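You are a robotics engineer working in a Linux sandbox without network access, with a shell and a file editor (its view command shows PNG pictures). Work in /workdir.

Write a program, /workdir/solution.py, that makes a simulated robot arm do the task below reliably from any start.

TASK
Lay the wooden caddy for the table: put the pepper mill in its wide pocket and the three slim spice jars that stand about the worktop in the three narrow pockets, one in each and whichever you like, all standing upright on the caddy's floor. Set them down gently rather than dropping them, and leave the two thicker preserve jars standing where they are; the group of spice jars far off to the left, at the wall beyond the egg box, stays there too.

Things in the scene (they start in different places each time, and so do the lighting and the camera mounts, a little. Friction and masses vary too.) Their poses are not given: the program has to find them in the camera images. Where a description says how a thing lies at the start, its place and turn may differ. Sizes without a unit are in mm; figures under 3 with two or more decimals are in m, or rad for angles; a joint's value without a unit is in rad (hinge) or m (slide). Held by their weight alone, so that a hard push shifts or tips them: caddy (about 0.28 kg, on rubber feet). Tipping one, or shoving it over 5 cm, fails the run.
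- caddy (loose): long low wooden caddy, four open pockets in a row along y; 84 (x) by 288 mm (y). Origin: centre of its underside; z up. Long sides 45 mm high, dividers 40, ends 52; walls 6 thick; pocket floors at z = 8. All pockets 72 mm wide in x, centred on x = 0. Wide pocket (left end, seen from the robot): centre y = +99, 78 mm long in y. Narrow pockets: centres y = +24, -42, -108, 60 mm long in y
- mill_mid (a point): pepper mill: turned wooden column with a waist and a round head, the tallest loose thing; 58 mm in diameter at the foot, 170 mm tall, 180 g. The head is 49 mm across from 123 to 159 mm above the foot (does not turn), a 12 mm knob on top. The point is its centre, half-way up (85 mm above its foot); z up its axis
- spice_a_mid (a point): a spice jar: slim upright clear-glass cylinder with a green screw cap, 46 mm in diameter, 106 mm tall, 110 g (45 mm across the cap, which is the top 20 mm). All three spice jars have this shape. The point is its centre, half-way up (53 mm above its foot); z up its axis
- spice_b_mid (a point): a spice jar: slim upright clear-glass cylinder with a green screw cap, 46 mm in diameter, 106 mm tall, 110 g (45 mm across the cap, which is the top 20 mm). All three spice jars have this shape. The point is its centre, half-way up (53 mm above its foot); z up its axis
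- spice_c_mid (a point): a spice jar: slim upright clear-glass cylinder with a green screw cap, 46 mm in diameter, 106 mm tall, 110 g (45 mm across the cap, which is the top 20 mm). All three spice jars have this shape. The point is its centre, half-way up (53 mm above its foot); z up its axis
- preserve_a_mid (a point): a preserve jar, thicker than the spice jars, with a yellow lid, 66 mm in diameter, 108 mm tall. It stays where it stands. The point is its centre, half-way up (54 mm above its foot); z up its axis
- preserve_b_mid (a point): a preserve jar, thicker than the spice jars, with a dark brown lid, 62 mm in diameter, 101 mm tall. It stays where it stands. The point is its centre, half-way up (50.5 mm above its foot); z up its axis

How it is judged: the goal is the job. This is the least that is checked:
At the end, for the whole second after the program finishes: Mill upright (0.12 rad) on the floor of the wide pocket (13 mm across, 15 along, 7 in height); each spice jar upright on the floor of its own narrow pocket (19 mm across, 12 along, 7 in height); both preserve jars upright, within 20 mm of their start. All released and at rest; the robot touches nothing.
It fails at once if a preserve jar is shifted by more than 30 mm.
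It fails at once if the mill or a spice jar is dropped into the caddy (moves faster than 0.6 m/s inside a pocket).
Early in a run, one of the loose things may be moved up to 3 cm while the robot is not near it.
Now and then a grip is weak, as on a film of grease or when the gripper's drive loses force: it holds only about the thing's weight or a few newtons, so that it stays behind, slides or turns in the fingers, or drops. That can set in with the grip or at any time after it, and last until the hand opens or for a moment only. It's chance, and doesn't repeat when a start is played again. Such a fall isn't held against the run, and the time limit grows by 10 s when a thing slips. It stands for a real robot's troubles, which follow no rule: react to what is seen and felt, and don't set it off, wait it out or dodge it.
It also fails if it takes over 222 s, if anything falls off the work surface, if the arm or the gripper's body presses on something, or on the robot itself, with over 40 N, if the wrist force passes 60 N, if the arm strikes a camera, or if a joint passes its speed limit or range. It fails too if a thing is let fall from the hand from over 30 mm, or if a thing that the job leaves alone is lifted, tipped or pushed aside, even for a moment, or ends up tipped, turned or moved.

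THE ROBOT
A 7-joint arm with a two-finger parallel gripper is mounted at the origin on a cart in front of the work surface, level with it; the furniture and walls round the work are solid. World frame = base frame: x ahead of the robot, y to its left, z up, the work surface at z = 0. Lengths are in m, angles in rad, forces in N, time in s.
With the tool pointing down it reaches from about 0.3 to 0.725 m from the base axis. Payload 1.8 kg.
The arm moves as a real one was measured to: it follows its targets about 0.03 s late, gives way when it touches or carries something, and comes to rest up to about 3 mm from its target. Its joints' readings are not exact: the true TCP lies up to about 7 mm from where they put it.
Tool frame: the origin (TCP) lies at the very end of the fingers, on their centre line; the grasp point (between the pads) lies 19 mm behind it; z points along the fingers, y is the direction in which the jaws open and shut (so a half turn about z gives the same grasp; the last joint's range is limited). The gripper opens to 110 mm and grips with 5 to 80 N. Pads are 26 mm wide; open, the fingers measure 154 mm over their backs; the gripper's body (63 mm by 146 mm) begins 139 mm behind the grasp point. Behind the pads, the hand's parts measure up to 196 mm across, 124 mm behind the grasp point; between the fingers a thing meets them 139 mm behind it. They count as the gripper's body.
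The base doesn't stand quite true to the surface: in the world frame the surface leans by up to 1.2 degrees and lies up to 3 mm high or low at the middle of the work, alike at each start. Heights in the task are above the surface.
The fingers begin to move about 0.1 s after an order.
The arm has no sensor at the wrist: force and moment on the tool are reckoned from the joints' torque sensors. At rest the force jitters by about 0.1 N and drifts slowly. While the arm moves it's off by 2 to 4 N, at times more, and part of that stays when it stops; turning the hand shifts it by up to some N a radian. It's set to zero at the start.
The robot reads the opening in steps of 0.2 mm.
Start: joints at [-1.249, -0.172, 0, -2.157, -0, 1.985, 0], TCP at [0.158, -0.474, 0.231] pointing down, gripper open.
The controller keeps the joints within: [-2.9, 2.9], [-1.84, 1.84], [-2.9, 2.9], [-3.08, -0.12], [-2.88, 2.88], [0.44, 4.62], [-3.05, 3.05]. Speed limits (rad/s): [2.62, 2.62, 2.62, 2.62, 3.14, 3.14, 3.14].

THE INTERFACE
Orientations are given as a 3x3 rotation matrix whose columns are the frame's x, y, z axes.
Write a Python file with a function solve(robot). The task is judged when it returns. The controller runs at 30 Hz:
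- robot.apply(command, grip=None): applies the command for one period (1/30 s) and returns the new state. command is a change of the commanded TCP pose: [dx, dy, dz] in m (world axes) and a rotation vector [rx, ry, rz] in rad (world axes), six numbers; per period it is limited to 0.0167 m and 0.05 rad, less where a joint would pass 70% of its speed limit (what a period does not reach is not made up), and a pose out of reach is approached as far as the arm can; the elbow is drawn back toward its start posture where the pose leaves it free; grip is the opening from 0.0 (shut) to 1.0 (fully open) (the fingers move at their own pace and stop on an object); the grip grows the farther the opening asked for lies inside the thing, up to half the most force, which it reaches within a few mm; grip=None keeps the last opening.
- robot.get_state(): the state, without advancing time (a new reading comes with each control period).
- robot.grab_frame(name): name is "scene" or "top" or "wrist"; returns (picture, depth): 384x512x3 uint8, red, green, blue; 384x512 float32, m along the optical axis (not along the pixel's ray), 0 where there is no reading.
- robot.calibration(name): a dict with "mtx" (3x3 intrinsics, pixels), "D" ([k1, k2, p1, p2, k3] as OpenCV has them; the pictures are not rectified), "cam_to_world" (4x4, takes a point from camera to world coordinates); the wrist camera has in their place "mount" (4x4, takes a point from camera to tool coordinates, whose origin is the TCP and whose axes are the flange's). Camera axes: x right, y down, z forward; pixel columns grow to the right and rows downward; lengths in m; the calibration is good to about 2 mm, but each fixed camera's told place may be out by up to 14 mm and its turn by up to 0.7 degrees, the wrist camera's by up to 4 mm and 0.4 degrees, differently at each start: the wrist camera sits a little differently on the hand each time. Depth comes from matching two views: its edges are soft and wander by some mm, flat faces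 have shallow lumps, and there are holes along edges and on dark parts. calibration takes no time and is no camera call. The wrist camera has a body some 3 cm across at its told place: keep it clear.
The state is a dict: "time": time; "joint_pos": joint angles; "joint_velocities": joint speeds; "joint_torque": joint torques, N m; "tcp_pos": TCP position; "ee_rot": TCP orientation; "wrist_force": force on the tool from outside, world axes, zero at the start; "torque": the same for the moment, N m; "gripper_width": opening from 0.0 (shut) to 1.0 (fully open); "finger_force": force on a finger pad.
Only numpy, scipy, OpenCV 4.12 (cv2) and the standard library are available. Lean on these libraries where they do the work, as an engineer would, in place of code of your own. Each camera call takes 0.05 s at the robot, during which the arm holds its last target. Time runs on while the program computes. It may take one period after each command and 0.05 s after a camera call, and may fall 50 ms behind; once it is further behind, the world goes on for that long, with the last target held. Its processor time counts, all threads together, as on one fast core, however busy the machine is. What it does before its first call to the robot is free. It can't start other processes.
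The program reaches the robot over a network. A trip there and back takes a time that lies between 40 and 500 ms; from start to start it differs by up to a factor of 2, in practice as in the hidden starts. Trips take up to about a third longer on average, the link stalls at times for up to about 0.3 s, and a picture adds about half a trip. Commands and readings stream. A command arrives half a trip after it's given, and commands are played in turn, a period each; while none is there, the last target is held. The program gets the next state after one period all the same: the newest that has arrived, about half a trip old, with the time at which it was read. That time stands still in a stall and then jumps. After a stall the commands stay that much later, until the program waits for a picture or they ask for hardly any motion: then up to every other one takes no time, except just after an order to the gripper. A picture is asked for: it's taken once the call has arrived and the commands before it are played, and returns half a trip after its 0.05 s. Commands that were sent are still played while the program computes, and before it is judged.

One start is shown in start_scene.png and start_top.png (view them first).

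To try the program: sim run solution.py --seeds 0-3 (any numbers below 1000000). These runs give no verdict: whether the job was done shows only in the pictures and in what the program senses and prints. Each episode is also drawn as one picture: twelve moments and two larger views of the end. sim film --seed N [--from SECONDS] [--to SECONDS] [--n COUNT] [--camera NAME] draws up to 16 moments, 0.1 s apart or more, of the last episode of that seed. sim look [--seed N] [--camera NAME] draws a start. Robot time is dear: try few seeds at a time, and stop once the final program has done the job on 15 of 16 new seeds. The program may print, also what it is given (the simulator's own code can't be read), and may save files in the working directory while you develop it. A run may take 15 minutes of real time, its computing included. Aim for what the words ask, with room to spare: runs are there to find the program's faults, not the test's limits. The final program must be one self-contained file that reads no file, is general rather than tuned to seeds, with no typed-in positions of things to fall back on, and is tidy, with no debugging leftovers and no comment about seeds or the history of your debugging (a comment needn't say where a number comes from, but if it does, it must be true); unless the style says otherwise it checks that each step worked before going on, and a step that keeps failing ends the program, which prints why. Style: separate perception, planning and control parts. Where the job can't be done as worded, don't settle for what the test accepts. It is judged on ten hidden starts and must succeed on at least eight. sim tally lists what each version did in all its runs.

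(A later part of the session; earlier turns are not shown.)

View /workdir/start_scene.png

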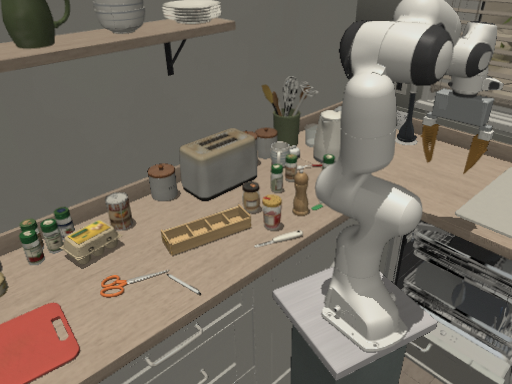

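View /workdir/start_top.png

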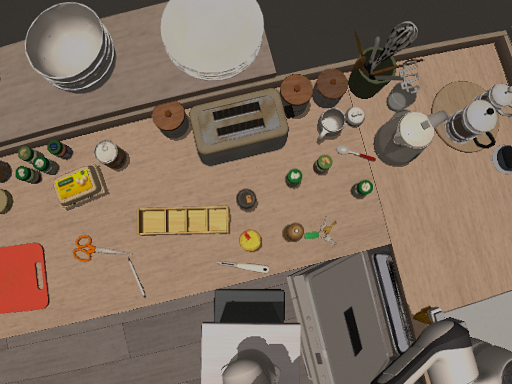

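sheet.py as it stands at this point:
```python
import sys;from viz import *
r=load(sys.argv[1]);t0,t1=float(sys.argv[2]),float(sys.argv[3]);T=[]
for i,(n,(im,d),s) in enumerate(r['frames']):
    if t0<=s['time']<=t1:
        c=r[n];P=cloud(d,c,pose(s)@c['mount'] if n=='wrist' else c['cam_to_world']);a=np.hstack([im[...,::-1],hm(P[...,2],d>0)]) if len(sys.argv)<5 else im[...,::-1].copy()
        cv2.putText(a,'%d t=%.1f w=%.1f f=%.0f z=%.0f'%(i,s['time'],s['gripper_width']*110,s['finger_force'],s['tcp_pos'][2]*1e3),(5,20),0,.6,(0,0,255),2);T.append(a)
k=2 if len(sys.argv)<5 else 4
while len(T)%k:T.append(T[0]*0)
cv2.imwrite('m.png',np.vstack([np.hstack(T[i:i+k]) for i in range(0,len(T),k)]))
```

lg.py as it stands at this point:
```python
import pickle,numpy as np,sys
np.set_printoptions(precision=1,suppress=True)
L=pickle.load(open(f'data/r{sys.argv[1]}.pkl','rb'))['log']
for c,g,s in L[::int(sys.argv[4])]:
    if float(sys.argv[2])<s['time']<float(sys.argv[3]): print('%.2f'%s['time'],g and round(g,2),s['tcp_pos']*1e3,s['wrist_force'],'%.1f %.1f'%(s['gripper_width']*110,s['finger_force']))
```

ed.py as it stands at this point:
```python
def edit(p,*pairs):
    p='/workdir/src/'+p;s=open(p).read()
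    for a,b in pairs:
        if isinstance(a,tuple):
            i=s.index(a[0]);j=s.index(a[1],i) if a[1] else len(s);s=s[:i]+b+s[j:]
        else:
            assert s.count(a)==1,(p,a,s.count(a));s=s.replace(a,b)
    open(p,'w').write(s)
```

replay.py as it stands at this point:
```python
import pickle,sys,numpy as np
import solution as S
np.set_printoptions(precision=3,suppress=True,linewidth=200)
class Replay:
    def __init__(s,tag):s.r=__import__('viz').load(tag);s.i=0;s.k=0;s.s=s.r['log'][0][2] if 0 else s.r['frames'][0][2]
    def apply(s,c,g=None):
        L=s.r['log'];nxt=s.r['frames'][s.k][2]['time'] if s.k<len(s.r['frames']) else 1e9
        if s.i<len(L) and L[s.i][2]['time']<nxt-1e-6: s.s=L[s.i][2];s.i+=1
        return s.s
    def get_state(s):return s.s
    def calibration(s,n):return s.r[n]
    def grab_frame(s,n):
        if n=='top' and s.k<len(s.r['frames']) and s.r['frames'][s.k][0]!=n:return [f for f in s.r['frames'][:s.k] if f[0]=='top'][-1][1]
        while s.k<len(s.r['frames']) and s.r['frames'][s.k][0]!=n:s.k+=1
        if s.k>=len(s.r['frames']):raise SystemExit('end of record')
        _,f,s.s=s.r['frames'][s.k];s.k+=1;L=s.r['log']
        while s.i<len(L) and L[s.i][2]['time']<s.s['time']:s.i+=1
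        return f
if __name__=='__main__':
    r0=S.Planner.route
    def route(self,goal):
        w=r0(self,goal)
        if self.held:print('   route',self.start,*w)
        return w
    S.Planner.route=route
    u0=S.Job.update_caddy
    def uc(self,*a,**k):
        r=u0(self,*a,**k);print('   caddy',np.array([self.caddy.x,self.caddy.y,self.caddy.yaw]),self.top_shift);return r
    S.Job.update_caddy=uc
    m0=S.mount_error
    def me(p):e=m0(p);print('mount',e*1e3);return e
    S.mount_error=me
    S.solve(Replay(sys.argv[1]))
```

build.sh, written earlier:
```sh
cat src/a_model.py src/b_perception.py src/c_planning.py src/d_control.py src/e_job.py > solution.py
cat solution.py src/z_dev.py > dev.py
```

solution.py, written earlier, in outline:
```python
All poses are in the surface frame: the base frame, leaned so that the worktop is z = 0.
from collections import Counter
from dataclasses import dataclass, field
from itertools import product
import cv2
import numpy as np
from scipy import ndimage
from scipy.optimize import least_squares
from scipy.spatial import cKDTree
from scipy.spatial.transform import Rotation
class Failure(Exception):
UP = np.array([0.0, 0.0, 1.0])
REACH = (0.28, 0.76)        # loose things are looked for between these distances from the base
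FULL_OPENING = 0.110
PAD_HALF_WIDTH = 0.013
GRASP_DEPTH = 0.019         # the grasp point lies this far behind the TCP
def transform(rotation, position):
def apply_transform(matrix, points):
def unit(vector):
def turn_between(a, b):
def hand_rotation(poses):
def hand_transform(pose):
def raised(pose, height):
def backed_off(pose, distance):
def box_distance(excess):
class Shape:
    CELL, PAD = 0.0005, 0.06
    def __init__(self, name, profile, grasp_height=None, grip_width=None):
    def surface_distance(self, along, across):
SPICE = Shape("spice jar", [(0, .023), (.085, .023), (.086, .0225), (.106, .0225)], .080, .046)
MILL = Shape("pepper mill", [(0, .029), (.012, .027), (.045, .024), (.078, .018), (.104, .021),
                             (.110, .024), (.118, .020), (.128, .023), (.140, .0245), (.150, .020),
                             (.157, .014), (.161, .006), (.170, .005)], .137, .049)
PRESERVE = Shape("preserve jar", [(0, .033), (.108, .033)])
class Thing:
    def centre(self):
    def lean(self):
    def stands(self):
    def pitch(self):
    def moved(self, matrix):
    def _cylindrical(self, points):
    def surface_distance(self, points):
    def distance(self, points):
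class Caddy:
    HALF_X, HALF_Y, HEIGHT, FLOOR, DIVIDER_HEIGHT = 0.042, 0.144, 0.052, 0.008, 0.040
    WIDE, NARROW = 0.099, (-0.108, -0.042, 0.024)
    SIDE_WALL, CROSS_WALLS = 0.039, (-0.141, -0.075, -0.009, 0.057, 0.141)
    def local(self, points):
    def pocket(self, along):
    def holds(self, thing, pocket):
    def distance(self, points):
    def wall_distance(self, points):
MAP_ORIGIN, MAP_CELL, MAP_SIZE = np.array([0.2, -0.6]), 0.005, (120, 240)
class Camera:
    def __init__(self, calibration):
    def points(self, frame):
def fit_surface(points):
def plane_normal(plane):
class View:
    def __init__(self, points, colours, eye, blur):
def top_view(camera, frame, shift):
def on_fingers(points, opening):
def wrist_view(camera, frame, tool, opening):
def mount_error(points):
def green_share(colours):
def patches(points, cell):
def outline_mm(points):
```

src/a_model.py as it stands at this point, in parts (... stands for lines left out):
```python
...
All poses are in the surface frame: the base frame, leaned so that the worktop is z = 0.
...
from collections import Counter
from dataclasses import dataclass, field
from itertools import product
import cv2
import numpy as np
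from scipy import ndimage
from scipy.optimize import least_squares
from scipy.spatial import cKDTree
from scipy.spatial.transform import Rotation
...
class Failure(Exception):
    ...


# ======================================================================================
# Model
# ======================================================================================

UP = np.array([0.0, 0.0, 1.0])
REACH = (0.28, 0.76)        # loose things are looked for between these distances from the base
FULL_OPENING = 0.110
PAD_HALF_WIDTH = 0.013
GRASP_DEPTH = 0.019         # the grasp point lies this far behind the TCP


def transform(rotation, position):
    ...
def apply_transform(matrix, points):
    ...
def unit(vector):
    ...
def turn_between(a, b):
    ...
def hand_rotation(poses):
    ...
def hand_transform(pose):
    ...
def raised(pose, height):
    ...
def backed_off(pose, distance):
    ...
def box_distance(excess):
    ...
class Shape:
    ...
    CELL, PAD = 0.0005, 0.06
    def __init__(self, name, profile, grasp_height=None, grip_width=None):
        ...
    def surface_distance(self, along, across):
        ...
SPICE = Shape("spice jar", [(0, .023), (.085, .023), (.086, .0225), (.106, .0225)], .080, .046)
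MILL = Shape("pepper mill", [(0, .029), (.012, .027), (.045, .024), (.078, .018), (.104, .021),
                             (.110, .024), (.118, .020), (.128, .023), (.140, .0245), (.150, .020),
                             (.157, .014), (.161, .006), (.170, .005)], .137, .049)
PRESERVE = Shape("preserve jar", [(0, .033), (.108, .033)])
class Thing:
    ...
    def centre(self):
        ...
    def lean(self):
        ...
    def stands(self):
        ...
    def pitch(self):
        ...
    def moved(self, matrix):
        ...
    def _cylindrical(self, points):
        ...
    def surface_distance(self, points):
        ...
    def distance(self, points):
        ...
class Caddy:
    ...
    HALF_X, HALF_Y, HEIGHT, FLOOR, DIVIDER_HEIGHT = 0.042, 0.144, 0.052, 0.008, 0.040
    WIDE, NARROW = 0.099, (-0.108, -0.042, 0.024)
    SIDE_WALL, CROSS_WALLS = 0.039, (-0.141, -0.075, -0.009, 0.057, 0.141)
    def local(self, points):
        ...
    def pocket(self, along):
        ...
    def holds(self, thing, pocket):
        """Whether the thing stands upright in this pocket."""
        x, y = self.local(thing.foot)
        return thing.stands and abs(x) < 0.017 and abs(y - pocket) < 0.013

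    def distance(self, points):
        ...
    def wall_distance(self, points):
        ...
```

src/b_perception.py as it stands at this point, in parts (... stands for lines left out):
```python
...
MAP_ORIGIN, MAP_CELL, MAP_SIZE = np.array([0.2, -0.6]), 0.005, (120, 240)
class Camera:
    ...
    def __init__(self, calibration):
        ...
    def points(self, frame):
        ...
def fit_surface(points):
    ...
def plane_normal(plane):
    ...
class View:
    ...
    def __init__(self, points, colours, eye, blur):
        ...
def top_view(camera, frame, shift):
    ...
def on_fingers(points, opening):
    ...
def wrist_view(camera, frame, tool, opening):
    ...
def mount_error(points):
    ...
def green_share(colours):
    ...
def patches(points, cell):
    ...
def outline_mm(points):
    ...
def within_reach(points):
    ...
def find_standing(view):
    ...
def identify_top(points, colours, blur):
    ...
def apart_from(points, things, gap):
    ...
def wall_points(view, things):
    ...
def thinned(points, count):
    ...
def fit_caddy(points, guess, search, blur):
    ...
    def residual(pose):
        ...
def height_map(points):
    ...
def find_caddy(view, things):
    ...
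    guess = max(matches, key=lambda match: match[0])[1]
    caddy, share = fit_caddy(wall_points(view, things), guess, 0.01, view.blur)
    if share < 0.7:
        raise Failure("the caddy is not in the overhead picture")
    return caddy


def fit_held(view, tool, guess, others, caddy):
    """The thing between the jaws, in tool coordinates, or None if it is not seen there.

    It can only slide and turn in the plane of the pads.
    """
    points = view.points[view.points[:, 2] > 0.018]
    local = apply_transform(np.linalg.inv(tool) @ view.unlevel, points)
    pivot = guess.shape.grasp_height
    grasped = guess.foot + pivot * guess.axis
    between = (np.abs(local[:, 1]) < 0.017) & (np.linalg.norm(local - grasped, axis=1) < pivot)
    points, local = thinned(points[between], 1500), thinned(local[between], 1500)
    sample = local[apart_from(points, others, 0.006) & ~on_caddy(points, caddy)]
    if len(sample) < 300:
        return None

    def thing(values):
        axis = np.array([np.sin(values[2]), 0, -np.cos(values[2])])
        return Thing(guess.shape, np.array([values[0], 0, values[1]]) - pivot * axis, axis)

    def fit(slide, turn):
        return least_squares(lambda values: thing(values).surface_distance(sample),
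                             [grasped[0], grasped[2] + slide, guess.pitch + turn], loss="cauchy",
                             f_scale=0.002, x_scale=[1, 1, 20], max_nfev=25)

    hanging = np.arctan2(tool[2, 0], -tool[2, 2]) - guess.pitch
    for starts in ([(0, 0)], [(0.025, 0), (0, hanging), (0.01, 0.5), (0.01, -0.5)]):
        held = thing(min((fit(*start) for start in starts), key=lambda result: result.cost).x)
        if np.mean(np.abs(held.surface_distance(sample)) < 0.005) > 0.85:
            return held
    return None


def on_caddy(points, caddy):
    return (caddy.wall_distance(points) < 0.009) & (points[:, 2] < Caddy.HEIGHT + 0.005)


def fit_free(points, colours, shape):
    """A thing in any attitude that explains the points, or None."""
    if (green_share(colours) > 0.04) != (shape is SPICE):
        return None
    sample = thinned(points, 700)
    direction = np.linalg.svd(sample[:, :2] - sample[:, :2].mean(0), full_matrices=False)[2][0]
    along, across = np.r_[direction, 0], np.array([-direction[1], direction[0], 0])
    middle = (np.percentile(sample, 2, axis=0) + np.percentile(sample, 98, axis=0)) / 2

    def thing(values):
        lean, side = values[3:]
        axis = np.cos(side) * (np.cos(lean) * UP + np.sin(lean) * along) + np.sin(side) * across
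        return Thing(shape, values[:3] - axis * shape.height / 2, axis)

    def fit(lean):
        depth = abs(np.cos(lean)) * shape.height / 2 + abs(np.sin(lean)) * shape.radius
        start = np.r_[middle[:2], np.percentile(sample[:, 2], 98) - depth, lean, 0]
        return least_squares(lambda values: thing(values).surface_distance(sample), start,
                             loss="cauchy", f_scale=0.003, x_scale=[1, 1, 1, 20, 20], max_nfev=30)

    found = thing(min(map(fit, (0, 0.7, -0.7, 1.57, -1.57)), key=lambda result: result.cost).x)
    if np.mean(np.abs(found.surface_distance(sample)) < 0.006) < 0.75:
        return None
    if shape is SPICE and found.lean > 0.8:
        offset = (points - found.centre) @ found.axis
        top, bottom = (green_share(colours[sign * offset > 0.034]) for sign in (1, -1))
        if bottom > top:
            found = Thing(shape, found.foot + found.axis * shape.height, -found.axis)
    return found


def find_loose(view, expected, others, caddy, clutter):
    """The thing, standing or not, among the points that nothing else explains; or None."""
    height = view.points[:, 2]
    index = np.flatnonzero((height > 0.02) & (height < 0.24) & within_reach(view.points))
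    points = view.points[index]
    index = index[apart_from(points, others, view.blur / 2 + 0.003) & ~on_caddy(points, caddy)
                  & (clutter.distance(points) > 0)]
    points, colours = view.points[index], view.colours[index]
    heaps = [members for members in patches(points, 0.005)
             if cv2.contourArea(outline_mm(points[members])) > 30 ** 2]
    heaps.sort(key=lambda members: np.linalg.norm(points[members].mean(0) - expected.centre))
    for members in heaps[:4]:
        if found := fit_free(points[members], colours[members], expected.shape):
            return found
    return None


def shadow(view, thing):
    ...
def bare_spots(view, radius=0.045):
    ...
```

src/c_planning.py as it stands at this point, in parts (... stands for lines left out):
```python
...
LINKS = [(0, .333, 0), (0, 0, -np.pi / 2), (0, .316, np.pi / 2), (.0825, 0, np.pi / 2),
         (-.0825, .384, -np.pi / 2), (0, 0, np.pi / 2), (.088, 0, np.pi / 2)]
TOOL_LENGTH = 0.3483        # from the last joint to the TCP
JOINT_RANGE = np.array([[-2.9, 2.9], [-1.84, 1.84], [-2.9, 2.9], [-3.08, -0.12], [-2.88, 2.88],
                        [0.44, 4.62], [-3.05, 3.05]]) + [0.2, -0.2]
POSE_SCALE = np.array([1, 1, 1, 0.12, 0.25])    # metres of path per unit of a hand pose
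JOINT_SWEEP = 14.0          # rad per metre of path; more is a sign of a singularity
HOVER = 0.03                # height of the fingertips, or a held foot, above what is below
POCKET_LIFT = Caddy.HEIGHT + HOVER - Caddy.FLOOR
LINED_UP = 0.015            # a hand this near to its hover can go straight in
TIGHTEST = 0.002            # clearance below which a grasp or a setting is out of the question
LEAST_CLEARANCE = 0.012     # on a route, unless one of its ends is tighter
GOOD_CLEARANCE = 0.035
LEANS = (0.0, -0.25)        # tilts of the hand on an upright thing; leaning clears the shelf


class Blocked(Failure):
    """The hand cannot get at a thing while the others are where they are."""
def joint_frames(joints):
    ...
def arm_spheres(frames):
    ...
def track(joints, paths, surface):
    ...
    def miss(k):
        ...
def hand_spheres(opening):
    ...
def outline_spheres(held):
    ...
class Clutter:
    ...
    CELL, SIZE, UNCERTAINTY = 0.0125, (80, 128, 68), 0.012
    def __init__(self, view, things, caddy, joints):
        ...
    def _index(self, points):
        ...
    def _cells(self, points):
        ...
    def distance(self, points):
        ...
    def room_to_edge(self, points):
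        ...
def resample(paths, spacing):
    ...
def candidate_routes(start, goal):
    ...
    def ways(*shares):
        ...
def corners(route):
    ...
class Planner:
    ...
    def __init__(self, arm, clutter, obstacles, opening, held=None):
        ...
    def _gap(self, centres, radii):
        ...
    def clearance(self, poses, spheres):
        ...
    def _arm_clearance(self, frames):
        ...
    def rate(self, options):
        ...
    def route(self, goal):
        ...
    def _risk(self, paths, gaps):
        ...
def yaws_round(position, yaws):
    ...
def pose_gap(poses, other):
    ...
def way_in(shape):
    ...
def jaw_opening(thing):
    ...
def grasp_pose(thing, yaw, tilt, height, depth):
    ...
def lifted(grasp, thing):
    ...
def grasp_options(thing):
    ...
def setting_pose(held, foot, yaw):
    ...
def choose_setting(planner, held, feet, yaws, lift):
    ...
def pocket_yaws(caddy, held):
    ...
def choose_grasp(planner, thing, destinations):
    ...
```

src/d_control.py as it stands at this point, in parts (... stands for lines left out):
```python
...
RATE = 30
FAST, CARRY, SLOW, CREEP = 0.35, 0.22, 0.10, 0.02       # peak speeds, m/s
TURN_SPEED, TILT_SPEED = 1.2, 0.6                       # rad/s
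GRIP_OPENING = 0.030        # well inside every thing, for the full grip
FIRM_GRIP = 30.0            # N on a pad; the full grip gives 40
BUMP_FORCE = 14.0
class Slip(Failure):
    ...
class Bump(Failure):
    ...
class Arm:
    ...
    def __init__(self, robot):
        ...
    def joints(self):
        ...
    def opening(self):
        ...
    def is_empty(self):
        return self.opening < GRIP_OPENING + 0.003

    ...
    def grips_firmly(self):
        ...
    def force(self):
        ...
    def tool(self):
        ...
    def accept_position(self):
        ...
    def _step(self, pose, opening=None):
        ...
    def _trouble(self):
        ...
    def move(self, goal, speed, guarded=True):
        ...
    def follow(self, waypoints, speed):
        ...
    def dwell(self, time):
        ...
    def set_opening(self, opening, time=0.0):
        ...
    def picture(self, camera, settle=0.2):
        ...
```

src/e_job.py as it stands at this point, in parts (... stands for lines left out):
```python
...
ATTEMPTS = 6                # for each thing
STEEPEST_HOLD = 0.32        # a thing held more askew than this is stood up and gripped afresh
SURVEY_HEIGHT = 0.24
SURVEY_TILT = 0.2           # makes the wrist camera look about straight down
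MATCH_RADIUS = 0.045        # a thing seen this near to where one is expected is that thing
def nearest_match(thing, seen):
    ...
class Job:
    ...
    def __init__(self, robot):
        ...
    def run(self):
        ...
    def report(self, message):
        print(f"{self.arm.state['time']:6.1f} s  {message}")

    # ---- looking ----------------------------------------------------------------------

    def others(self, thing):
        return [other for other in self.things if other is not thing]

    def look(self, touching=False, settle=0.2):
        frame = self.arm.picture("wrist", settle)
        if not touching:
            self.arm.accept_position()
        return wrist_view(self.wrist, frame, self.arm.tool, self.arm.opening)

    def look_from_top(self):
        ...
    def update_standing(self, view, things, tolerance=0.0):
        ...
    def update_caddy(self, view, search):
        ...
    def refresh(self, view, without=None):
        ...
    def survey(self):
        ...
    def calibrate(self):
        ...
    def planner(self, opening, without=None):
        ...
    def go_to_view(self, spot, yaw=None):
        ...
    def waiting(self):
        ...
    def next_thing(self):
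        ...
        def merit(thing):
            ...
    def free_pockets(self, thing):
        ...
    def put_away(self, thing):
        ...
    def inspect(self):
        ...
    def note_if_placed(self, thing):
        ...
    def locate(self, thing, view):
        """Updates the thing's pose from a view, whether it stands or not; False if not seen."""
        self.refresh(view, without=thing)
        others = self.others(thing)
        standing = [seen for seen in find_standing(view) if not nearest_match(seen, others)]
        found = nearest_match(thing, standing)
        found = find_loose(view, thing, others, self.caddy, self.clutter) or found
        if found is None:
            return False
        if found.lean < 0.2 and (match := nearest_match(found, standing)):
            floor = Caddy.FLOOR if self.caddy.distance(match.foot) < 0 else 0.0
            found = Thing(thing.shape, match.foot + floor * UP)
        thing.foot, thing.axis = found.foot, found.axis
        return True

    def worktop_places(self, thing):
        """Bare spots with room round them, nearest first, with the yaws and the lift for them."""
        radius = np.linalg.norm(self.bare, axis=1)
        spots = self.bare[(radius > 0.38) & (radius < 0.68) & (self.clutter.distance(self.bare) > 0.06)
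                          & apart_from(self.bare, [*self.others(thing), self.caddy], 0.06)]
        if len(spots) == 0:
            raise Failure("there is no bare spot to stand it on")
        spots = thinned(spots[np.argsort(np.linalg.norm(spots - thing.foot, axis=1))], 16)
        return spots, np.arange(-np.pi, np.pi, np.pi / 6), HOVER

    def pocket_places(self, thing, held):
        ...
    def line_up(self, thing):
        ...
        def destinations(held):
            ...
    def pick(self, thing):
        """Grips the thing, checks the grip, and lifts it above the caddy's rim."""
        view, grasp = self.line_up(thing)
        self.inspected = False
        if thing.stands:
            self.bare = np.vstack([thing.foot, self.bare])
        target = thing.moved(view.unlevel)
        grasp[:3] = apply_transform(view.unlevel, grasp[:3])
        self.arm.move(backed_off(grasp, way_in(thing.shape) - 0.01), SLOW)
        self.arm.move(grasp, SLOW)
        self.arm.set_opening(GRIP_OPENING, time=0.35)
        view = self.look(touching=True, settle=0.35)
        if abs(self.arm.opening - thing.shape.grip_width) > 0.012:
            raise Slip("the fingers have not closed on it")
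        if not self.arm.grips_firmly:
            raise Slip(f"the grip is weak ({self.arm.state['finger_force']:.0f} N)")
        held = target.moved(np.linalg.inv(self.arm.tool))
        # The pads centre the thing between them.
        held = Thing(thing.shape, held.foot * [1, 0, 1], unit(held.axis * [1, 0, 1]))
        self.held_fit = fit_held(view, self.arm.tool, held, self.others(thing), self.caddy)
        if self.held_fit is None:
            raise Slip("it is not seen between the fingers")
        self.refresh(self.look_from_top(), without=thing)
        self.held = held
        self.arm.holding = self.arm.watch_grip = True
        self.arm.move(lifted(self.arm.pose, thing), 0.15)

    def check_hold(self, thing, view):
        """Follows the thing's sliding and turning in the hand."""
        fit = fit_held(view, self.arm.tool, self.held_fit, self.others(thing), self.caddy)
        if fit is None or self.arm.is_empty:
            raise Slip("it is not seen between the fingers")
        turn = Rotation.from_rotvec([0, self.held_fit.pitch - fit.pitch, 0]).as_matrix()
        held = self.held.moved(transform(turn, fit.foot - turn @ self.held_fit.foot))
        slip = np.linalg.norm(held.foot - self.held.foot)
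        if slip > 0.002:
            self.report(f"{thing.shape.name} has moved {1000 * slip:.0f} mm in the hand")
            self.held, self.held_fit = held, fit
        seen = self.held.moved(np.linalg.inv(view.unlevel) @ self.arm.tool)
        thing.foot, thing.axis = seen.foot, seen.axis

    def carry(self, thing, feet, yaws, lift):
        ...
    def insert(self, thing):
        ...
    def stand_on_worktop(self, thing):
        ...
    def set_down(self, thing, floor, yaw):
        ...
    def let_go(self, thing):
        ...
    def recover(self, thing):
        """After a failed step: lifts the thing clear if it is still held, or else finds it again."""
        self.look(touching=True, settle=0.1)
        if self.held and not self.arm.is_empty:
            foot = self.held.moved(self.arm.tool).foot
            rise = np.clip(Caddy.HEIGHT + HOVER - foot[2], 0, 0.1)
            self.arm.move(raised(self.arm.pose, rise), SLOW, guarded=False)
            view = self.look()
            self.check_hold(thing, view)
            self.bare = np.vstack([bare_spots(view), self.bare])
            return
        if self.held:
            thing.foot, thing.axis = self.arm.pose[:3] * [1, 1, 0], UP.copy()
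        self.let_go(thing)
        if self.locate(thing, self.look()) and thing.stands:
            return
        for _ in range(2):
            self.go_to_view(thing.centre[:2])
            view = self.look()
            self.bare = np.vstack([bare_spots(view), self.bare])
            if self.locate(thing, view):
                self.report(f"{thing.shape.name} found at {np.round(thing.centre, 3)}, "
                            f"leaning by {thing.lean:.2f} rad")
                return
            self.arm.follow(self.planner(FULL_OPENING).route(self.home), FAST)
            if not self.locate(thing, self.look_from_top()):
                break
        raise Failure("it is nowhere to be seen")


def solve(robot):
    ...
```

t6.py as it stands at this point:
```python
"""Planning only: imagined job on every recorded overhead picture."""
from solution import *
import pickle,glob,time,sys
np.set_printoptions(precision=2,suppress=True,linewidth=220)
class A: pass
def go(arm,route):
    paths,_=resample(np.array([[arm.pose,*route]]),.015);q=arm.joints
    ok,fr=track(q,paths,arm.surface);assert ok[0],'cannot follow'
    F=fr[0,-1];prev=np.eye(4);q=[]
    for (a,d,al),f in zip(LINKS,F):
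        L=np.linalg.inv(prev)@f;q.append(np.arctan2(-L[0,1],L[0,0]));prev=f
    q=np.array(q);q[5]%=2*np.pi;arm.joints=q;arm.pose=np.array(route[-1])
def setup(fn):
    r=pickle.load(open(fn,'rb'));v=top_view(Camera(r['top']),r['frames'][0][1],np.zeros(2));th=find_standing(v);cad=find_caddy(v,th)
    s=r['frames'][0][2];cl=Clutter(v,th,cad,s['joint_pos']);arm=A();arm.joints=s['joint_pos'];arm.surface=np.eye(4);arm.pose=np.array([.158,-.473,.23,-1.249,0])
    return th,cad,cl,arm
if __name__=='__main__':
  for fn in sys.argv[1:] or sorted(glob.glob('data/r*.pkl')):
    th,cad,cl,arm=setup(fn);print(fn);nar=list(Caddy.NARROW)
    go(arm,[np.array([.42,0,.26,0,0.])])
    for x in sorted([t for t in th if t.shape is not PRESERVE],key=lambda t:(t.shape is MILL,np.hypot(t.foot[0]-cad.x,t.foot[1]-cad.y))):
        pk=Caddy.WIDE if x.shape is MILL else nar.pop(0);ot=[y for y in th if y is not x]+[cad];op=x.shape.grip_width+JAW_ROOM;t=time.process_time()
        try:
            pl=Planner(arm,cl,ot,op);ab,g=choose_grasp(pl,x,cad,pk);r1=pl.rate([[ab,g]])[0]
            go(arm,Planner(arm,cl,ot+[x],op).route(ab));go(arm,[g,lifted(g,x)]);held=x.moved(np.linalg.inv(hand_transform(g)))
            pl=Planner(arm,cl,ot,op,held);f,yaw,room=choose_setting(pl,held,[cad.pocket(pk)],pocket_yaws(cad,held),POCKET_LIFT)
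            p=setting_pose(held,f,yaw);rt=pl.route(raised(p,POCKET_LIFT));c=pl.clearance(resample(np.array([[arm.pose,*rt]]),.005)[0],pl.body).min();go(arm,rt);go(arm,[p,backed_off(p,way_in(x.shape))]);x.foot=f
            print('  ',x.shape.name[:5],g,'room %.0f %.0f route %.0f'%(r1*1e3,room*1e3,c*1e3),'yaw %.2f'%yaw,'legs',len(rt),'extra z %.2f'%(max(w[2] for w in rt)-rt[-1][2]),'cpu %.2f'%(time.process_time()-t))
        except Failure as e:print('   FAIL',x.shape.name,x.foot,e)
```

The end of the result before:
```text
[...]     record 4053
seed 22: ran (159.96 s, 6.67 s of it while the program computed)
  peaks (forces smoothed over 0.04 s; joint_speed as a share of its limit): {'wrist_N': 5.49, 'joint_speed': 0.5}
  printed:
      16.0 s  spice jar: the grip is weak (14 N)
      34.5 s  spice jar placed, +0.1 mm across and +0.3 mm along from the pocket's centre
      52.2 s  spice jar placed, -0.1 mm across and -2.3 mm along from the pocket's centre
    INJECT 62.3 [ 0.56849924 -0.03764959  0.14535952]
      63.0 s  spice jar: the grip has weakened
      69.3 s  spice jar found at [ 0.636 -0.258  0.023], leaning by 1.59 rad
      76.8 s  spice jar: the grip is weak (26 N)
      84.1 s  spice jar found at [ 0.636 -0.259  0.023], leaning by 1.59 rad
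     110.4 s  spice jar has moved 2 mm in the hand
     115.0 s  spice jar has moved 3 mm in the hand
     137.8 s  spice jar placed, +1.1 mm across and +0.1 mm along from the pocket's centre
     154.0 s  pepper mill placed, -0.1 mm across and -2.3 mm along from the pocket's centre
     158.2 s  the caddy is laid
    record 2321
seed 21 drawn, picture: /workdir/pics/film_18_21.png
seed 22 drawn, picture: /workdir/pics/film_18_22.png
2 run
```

```bash
cd /workdir; sim film --seed 22 --from 84 --to 124 --n 16; sim film --seed 21 --from 78 --to 122 --n 16; python3 sheet.py 2321 69 126 c; python3 lg.py 2321 75.5 78 5
```

View /workdir/m.png

View /workdir/pics/part_2_22.png

View /workdir/pics/part_3_21.png

```text
picture: /workdir/pics/part_2_22.png
picture: /workdir/pics/part_3_21.png
75.67 0.3 [ 630.6 -285.    16.1] [-0.9  0.9  1.4] 61.9 0.0
75.83 None [ 631. -284.   13.] [-0.3  0.3  0. ] 61.9 0.0
76.00 None [ 630.9 -284.3   13.2] [-0.   0.8 -0.1] 55.7 0.0
77.65 0.39 [ 630.8 -284.3   13.6] [ 0.   1.  -0.6] 41.1 26.1
77.81 0.48 [ 630.8 -284.4   13.6] [ 0.1  0.9 -0.6] 41.1 26.1
77.98 0.56 [ 630.8 -284.3   13.5] [-0.   0.9 -0.5] 41.1 26.1
```

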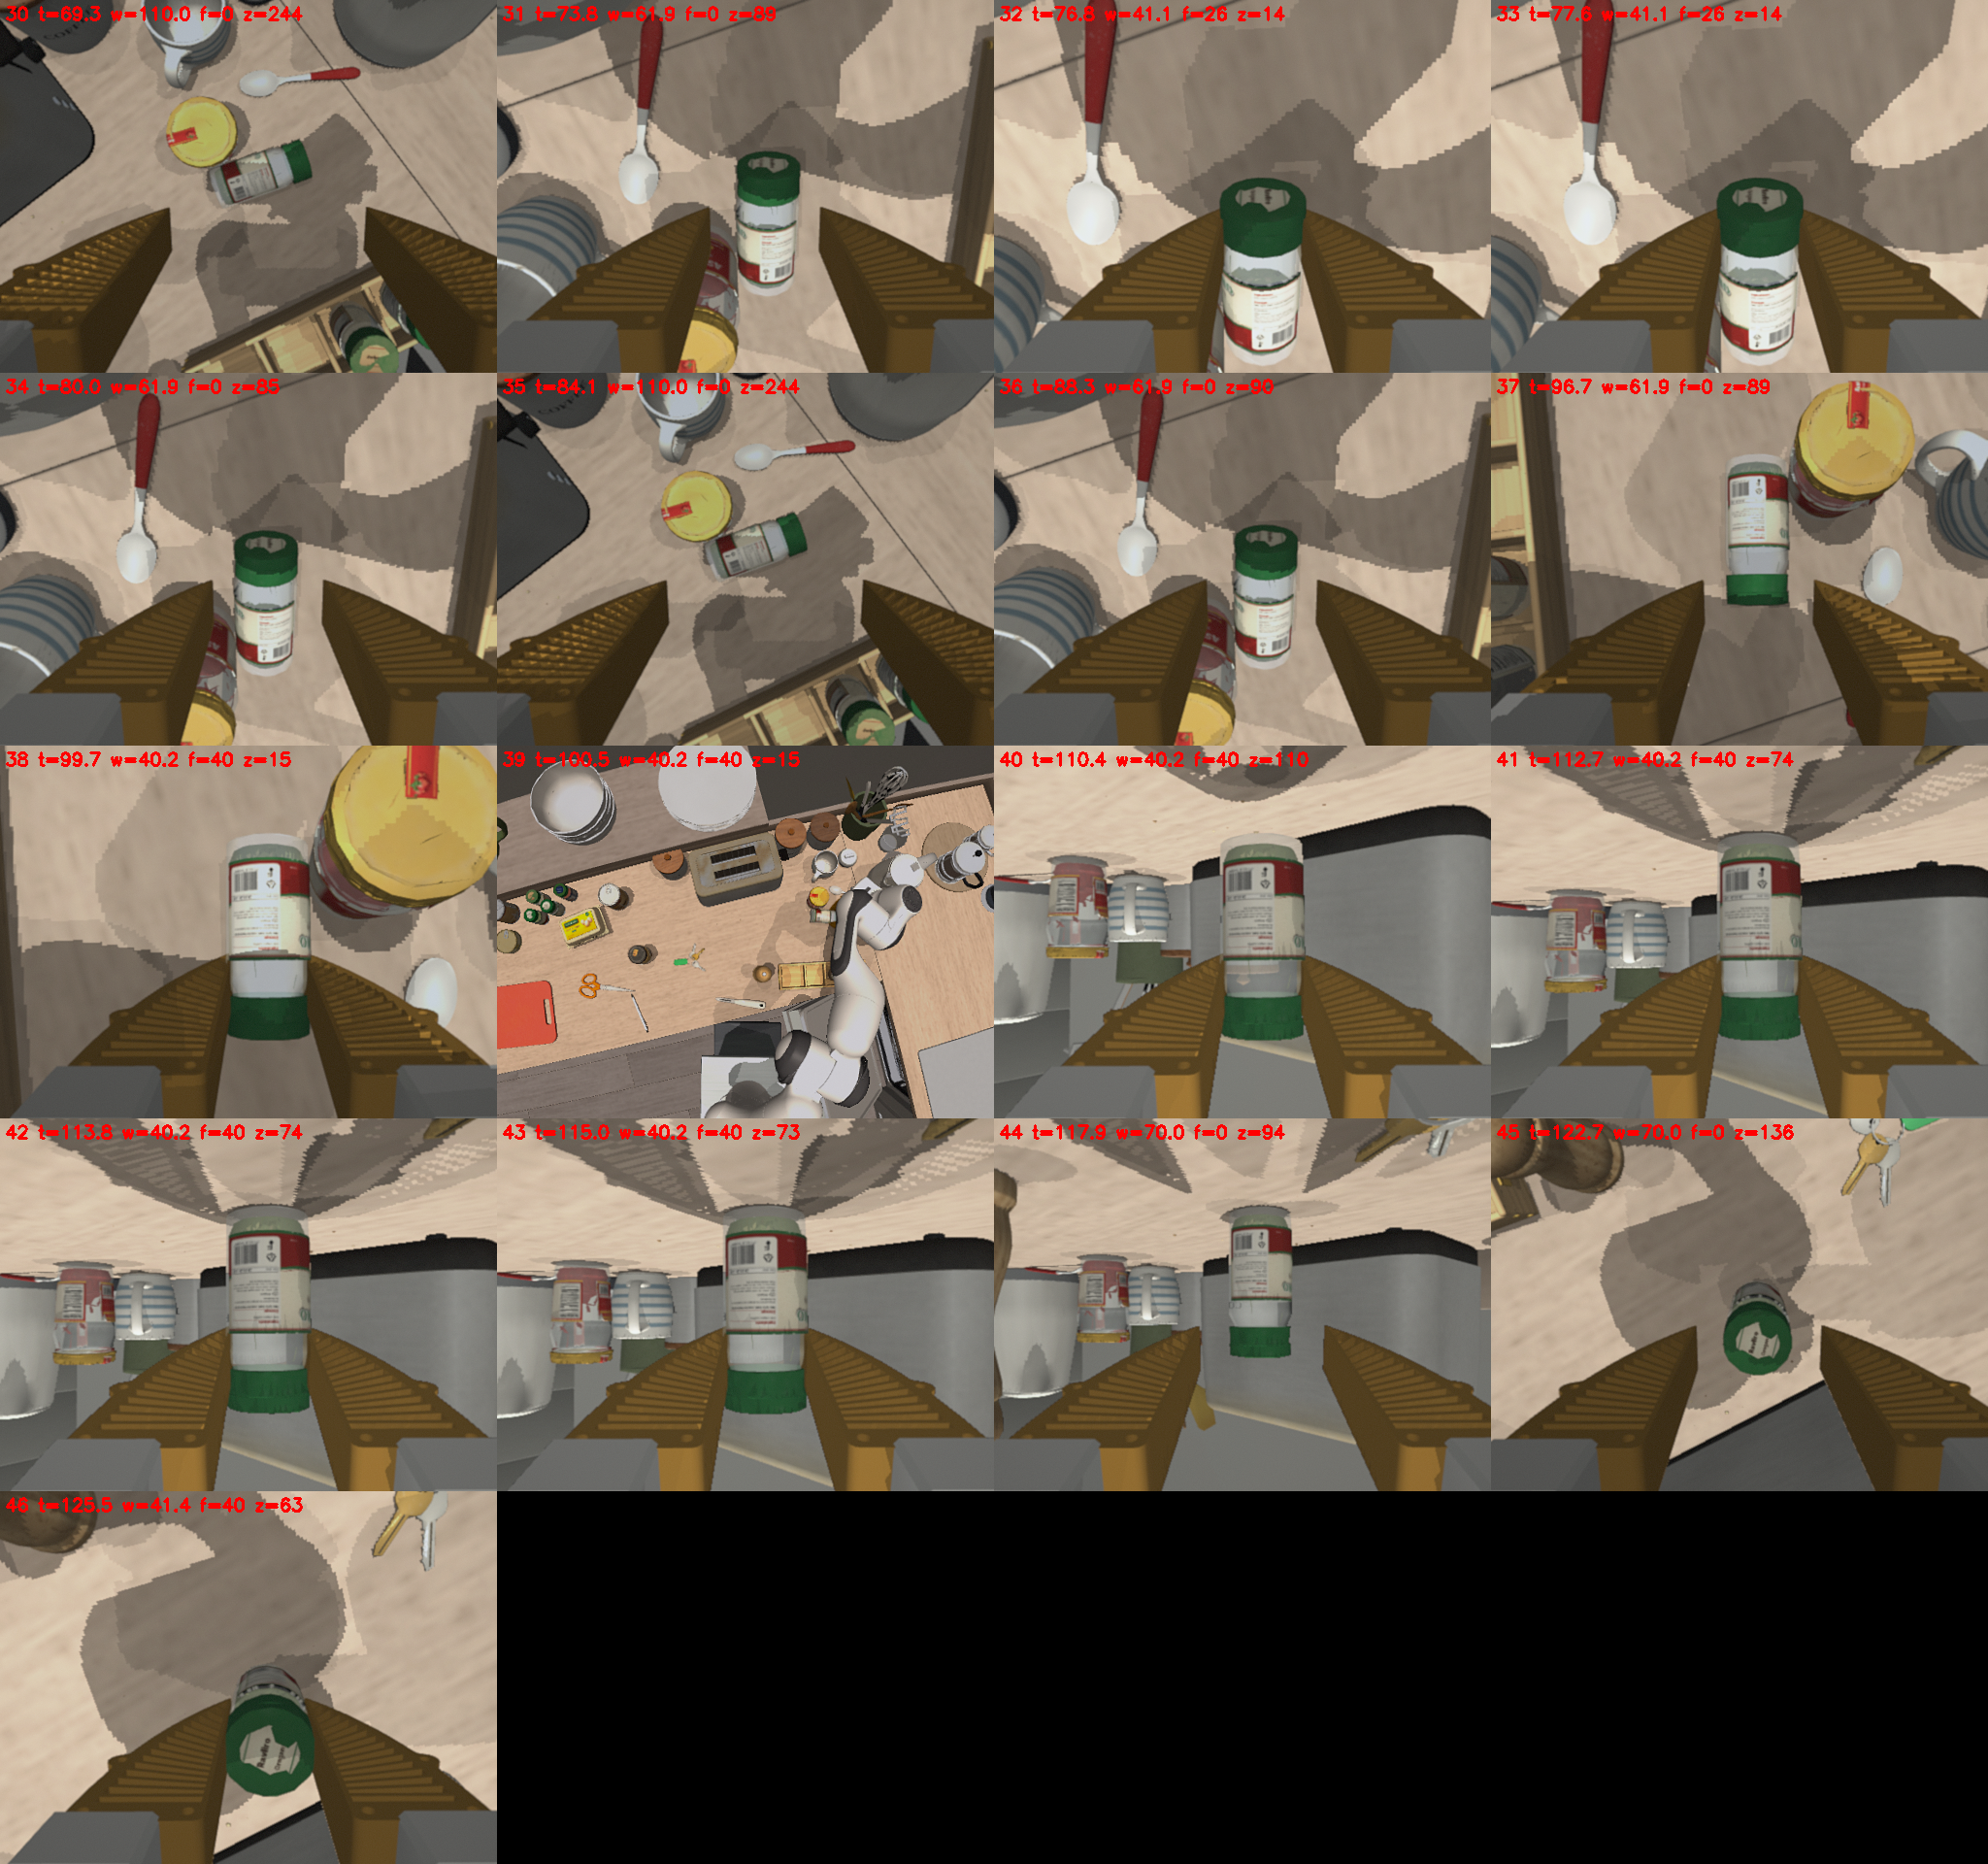

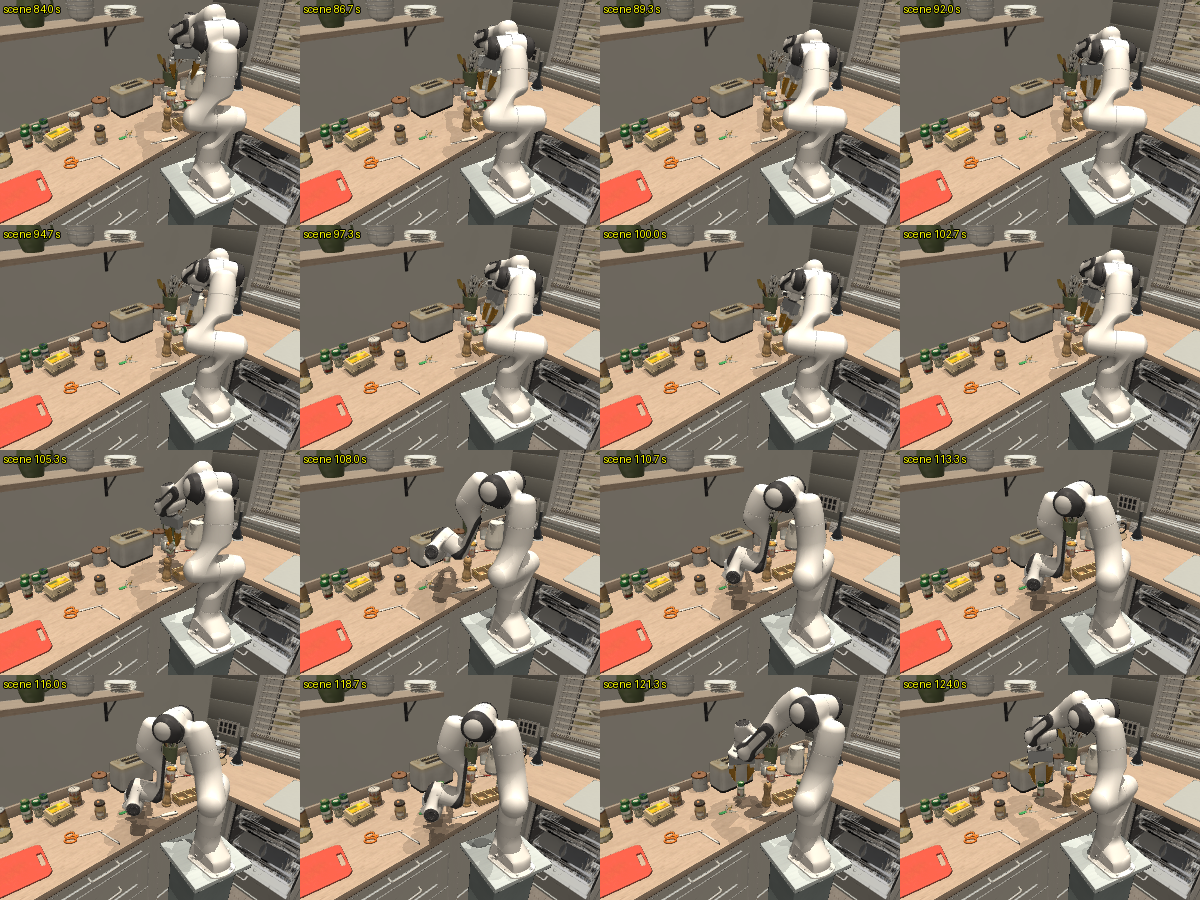

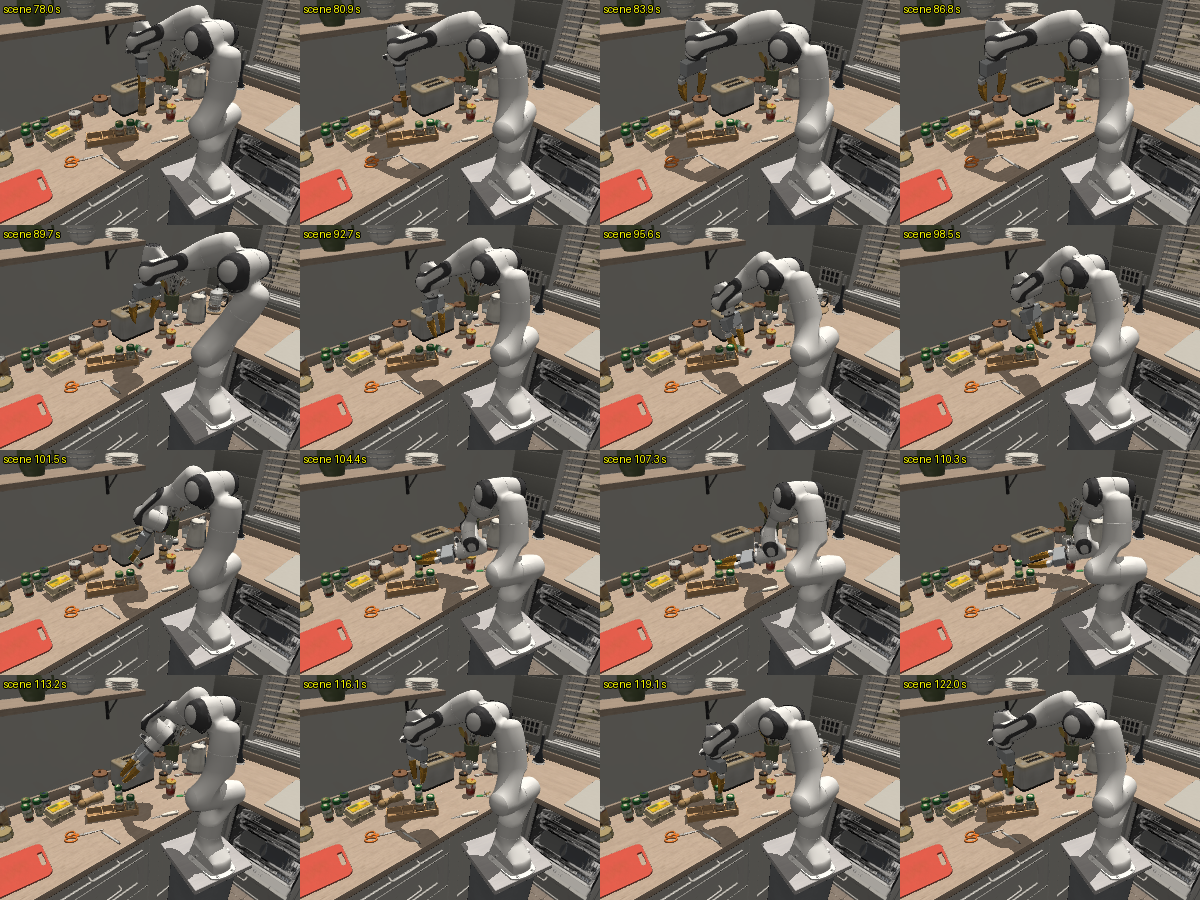

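```bash
cd /workdir; python3 - <<'E'
from ed import edit
edit('a_model.py',("return thing.stands and abs(x) < 0.017 and abs(y - pocket) < 0.013","return (thing.stands and abs(x) < 0.017 and abs(y - pocket) < 0.013\n                and abs(thing.foot[2] - self.FLOOR) < 0.006)"))
edit('b_perception.py',
(("def fit_held","    def thing(values)"),'''def unexplained(view, others, caddy, clutter):
    """Indices of the raised points that are not on the other things, the caddy or the clutter."""
    height = view.points[:, 2]
    index = np.flatnonzero((height > 0.02) & (height < 0.42) & within_reach(view.points))
    points = view.points[index]
    on_caddy = (caddy.wall_distance(points) < 0.009) & (points[:, 2] < Caddy.HEIGHT + 0.005)
    return index[apart_from(points, others, view.blur / 2 + 0.003) & ~on_caddy
                 & (clutter.distance(points) > 0)]


def fit_held(view, index, tool, guess):
    """The thing between the jaws among these points, in tool coordinates; or None.

    It can only slide and turn in the plane of the pads.
    """
    points = apply_transform(np.linalg.inv(tool) @ view.unlevel, view.points[index])
    pivot = guess.shape.grasp_height
    grasped = guess.foot + pivot * guess.axis
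    between = (np.abs(points[:, 1]) < 0.017) & (np.linalg.norm(points - grasped, axis=1) < pivot)
    if between.sum() < 1000:
        return None
    sample = thinned(points[between], 1500)

'''),
("< 0.005) > 0.85:","< 0.005) > 0.8:"),
(("def on_caddy","def fit_free"),""),
(("def find_loose","    points, colours = view.points[index], view.colours[index]\n    heaps"),'''def find_loose(view, index, expected):
    """The thing, standing or not, in the heap of these points nearest to where it is expected."""
'''),
)
edit('a_model.py',("REACH = (0.28, 0.76) ","REACH = (0.28, 0.78) "))
edit('c_planning.py',("LEAST_CLEARANCE = 0.012 ","LEAST_CLEARANCE = 0.016 "))
edit('d_control.py',("return self.opening < GRIP_OPENING + 0.003","return self.opening < GRIP_OPENING + 0.003 and self.state[\"finger_force\"] < 2.0"))
edit('e_job.py',
("    def look(self,","    def unexplained(self, view, thing):\n        return unexplained(view, self.others(thing), self.caddy, self.clutter)\n\n    def look(self,"),
("fit_held(view, self.arm.tool, held, self.others(thing), self.caddy)","fit_held(view, self.unexplained(view, thing), self.arm.tool, held)"),
("fit_held(view, self.arm.tool, self.held_fit, self.others(thing), self.caddy)","fit_held(view, self.unexplained(view, thing), self.arm.tool, self.held_fit)"),
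("""        found = nearest_match(thing, standing)
        found = find_loose(view, thing, others, self.caddy, self.clutter) or found
""","""        found = (nearest_match(thing, standing)
                 or find_loose(view, self.unexplained(view, thing), thing))
"""),
("""        spots = self.bare[(radius > 0.38) & (radius < 0.68) & (self.clutter.distance(self.bare) > 0.06)
                          & apart_from(self.bare, [*self.others(thing), self.caddy], 0.06)]
""","""        room = thing.shape.radius + 0.03
        spots = self.bare[(radius > 0.38) & (radius < 0.7) & (self.clutter.distance(self.bare) > room)
                          & apart_from(self.bare, [*self.others(thing), self.caddy], room)]
"""),
("""            foot = self.held.moved(self.arm.tool).foot
            rise = np.clip(Caddy.HEIGHT + HOVER - foot[2], 0, 0.1)
            self.arm.move(raised(self.arm.pose, rise), SLOW, guarded=False)
""","""            foot = self.held.moved(self.arm.tool).foot
            if self.arm.grips_firmly or self.caddy.distance(foot * [1, 1, 0]) < 0.03:
                rise = np.clip(Caddy.HEIGHT + HOVER - foot[2], 0, 0.1)
                self.arm.move(raised(self.arm.pose, rise), SLOW, guarded=False)
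"""),
)
E
sh build.sh; mkdir -p tops; cat > probe2.py <<'E'
import pickle
def solve(robot):
    f=robot.grab_frame("top");c=robot.calibration("top")
    tag="%04d"%int(abs(c["cam_to_world"][0][3])*1e6%1e4);print(tag)
    pickle.dump({"top":c,"frames":[("top",f,robot.get_state())]},open(f"/workdir/tops/r{tag}.pkl","wb"))
E
sim run probe2.py --seeds 23-52 | grep -E '^seed [0-9]+:|^    [0-9]{4}' | paste - - | awk '{print $2,$NF}' | tr '\n' ' '
cat > t6b.py <<'E'
from t6 import *
bad=0
for fn in sys.argv[1:] or sorted(glob.glob('tops/r*.pkl')):
    try:th,cad,cl,arm=setup(fn)
    except Failure as e:print(fn,'FAIL',e);continue
    sh=[t.shape for t in th];cnt=[sh.count(s) for s in(SPICE,MILL,PRESERVE)];out=[]
    j=Job.__new__(Job);j.things=th;j.caddy=cad;j.clutter=cl;j.placed={};j.arm=arm;j.held=None;j.put_off=set();j.refresh=lambda v:0;j.look_from_top=lambda:0
    arm.set_opening=lambda o:0;arm.follow=lambda r,s:go(arm,r)
    try:
        j.go_to_view(np.array([cad.x,cad.y]),cad.yaw)
        if cnt[:2]!=[3,1]:raise Failure('count')
        while j.waiting():
            x=j.next_thing();op=jaw_opening(x);pl=j.planner(op,x);ab,g=choose_grasp(pl,x,lambda h:j.pocket_places(x,h));r1=pl.rate([[ab,g]])[0]
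            go(arm,j.planner(op).route(ab));go(arm,[g,lifted(g,x)]);j.held=held=x.moved(np.linalg.inv(hand_transform(g)))
            pl=j.planner(op,x);f,yaw,room=choose_setting(pl,held,*j.pocket_places(x,held))
            p=setting_pose(held,f,yaw);rt=pl.route(raised(p,POCKET_LIFT));c=pl.clearance(resample(np.array([[arm.pose,*rt]]),.005)[0],pl.body).min();go(arm,rt);go(arm,[p,backed_off(p,way_in(x.shape))]);x.foot=f
            j.placed[j.free_pockets(x)[0]]=x;j.held=None
            out.append('%s%s %2.0f/%2.0f/%2.0f z%2.0f'%(x.shape.name[0],'L' if g[4] else ' ',r1*1e3,room*1e3,c*1e3,100*(max(w[2] for w in rt)-rt[-1][2])))
        j.go_to_view(cad.pocket(.01)[:2],cad.yaw)
    except (Failure,AssertionError) as e:out.append('FAIL %s %s'%(e,x.foot))
    print(fn[-8:-4],cnt,'|'.join(out))
E
echo; OMP_NUM_THREADS=1 python3 t6b.py
```

```text
23: 7413 24: 9969 25: 4706 26: 6825 27: 6907 28: 2449 29: 8537 30: 6479 31: 9952 32: 9717 33: 6108 34: 8445 35: 0067 36: 7002 37: 4943 38: 9529 39: 2769 40: 2444 41: 0671 42: 9009 43: 7809 44: 9767 45: 6396 46: 0152 47: 3297 48: 0949 49: 6733 50: 0799 51: 6397 52: 9135 
0067 [3, 1, 2] s  29/16/30 z 0|s  24/16/20 z 0|s  30/16/20 z 0|p  68/23/23 z 0
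0152 [3, 1, 2] s  29/16/30 z 0|s  31/16/20 z 0|s  60/16/20 z 6|p  99/23/23 z 0
0671 [3, 1, 2] s  47/14/28 z 0|s  28/16/20 z 0|s  22/16/19 z 6|p  117/11/11 z 0
0799 [3, 1, 2] s  25/16/30 z 0|s  22/16/19 z 6|s  60/16/20 z 0|p  42/23/23 z 0
0949 [3, 1, 2] s  30/16/29 z 0|s  47/16/19 z 0|s  42/16/20 z 6|p  45/23/21 z 6
2444 [3, 1, 2] s  33/16/30 z 0|s  27/16/20 z 0|s  27/16/20 z 0|p  73/23/23 z 0
2449 [3, 1, 2] s  43/16/30 z 0|s  23/16/20 z 6|s  60/16/20 z 6|p  62/23/16 z 0
2769 [3, 1, 2] s  24/16/30 z 0|s  31/16/20 z 0|s  15/ 6/20 z 0|p  38/23/23 z 0
3297 [3, 1, 2] s  22/16/30 z 0|s  39/16/17 z 0|s  22/16/20 z 0|p  81/23/18 z 6
4706 [3, 1, 2] s  30/16/30 z 0|s  60/16/20 z 0|s  60/16/18 z 6|p  81/23/20 z 6
4943 [3, 1, 2] s  28/16/25 z 0|s  22/16/20 z 0|s  60/16/20 z 0|p  63/23/23 z 0
6108 [3, 1, 2] s  36/16/22 z 0|s  29/16/20 z 0|s  60/16/20 z 0|p  33/23/23 z 0
6396 [3, 1, 2] s  24/16/30 z 0|s  25/16/20 z 0|s  40/16/20 z 0|p  40/23/23 z 0
6397 [3, 1, 2] s  24/16/30 z 0|s  25/16/20 z 0|s  60/16/20 z 0|p  45/23/23 z 0
6479 [3, 1, 2] s  60/16/30 z 0|s  23/16/19 z 0|s  31/16/17 z12|p  31/23/23 z 0
6733 [3, 1, 2] s  23/16/30 z 0|s  35/16/20 z 0|s  36/16/19 z 0|p  76/23/23 z 0
6825 [3, 1, 2] s  29/16/30 z 0|s  32/16/20 z 0|s  10/16/14 z 6|p  54/23/17 z 0
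6907 [3, 1, 2] s  26/16/24 z 0|FAIL cannot follow [ 0.64 -0.06  0.  ]
7002 [3, 1, 2] s  25/16/30 z 0|s  24/16/18 z 0|s  25/16/18 z 0|p  110/23/21 z 6
7413 [3, 1, 2] s  32/16/30 z 0|s  60/16/20 z 0|s  14/16/17 z 0|pL 66/23/22 z 0
7809 [3, 1, 2] s  28/16/27 z 0|s  41/16/16 z 0|s  58/16/20 z 6|p  73/23/23 z 0
8445 [3, 1, 2] s  24/16/30 z 6|s  49/16/19 z 6|s  47/16/19 z 6|p  37/23/23 z 0
8537 [3, 1, 2] s  30/16/27 z 0|s  25/16/18 z 0|s  60/16/20 z 6|p  97/23/23 z 0
9009 [3, 1, 2] s  34/16/22 z 6|s  51/16/20 z 6|s  32/16/16 z 6|p  110/23/20 z 6
9135 [3, 1, 2] s  55/16/30 z 0|s  23/16/20 z 0|s  36/16/19 z 0|p  26/23/23 z 0
9529 [3, 1, 2] s  22/16/30 z 0|s  25/16/20 z 0|s  32/16/19 z 0|p  22/23/23 z 0
9717 [3, 1, 2] s  33/16/30 z 0|s  25/16/20 z 0|s  60/16/20 z 0|p  22/23/23 z 0
9767 [3, 1, 2] s  47/16/30 z 0|s  22/16/18 z 6|s  60/16/19 z 6|p  23/23/20 z 0
9952 [3, 1, 2] sL 29/16/30 z 0|s  27/16/20 z 0|s  60/16/20 z 0|p  26/23/22 z 0
9969 [3, 1, 2] s  29/16/21 z 0|s  24/16/20 z 0|s  60/16/20 z 0|p  35/23/23 z 0
```

```bash
cd /workdir; sed -i "s/ok,fr=track(q,paths,arm.surface);assert ok\[0\],'cannot follow'/ok,fr=track(q,paths,arm.surface);assert ok[0],'cannot follow %s %s %s'%(q,arm.pose,route)/" t6.py; OMP_NUM_THREADS=1 python3 t6b.py tops/r6907.pkl; cat > t10.py <<'E'
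from replay import *
from solution import *
import io,contextlib
for tag in sys.argv[1:]:
    rp=Replay(tag);j=Job(rp)
    with contextlib.redirect_stdout(io.StringIO()):j.survey()
    tops=find_standing(top_view(j.top,rp.r['frames'][0][1],j.top_shift));D=[]
    for n,f,s in rp.r['frames'][3:]:
        if n=='wrist':
            rp.s=j.arm.state=s
            try:v=wrist_view(j.wrist,f,j.arm.tool,j.arm.opening)
            except Failure:continue
            for t in find_standing(v):
                if (m:=nearest_match(t,tops)) and j.caddy.distance(t.foot)>0:D.append(np.linalg.norm(m.foot-t.foot)*1e3)
    print(tag,j.top_shift,np.round(np.percentile(D,[50,80,95,100]),1),len(D))
E
OMP_NUM_THREADS=1 python3 t10.py 2056 5282 9514 4904 8166 0185
```

```text
6907 [3, 1, 2] s  26/16/24 z 0|FAIL cannot follow [-0.34  0.11  0.27 -2.18 -0.13  2.52 -2.85] [ 0.63 -0.06  0.13  2.88 -0.25] [array([ 0.65, -0.06,  0.06,  2.88, -0.25]), array([ 0.65, -0.06,  0.14,  2.88, -0.25])] [ 0.64 -0.06  0.  ]
2056 [0.013 0.008] [ 3.3 20.8 25.3 26.8] 12
5282 [0.005 0.   ] [ 4.2 10.4 23.8 24.1] 12
9514 [-0.004  0.009] [ 3.6  7.6 26.3 32.5] 6
4904 [0.006 0.018] [ 5.   8.3 17.1 20.7] 7
8166 [0.011 0.004] [3.4 6.5 7.6 8.1] 10
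0185 [ 0.008 -0.009] [ 4.6 21.2 27.2 27.5] 14
```

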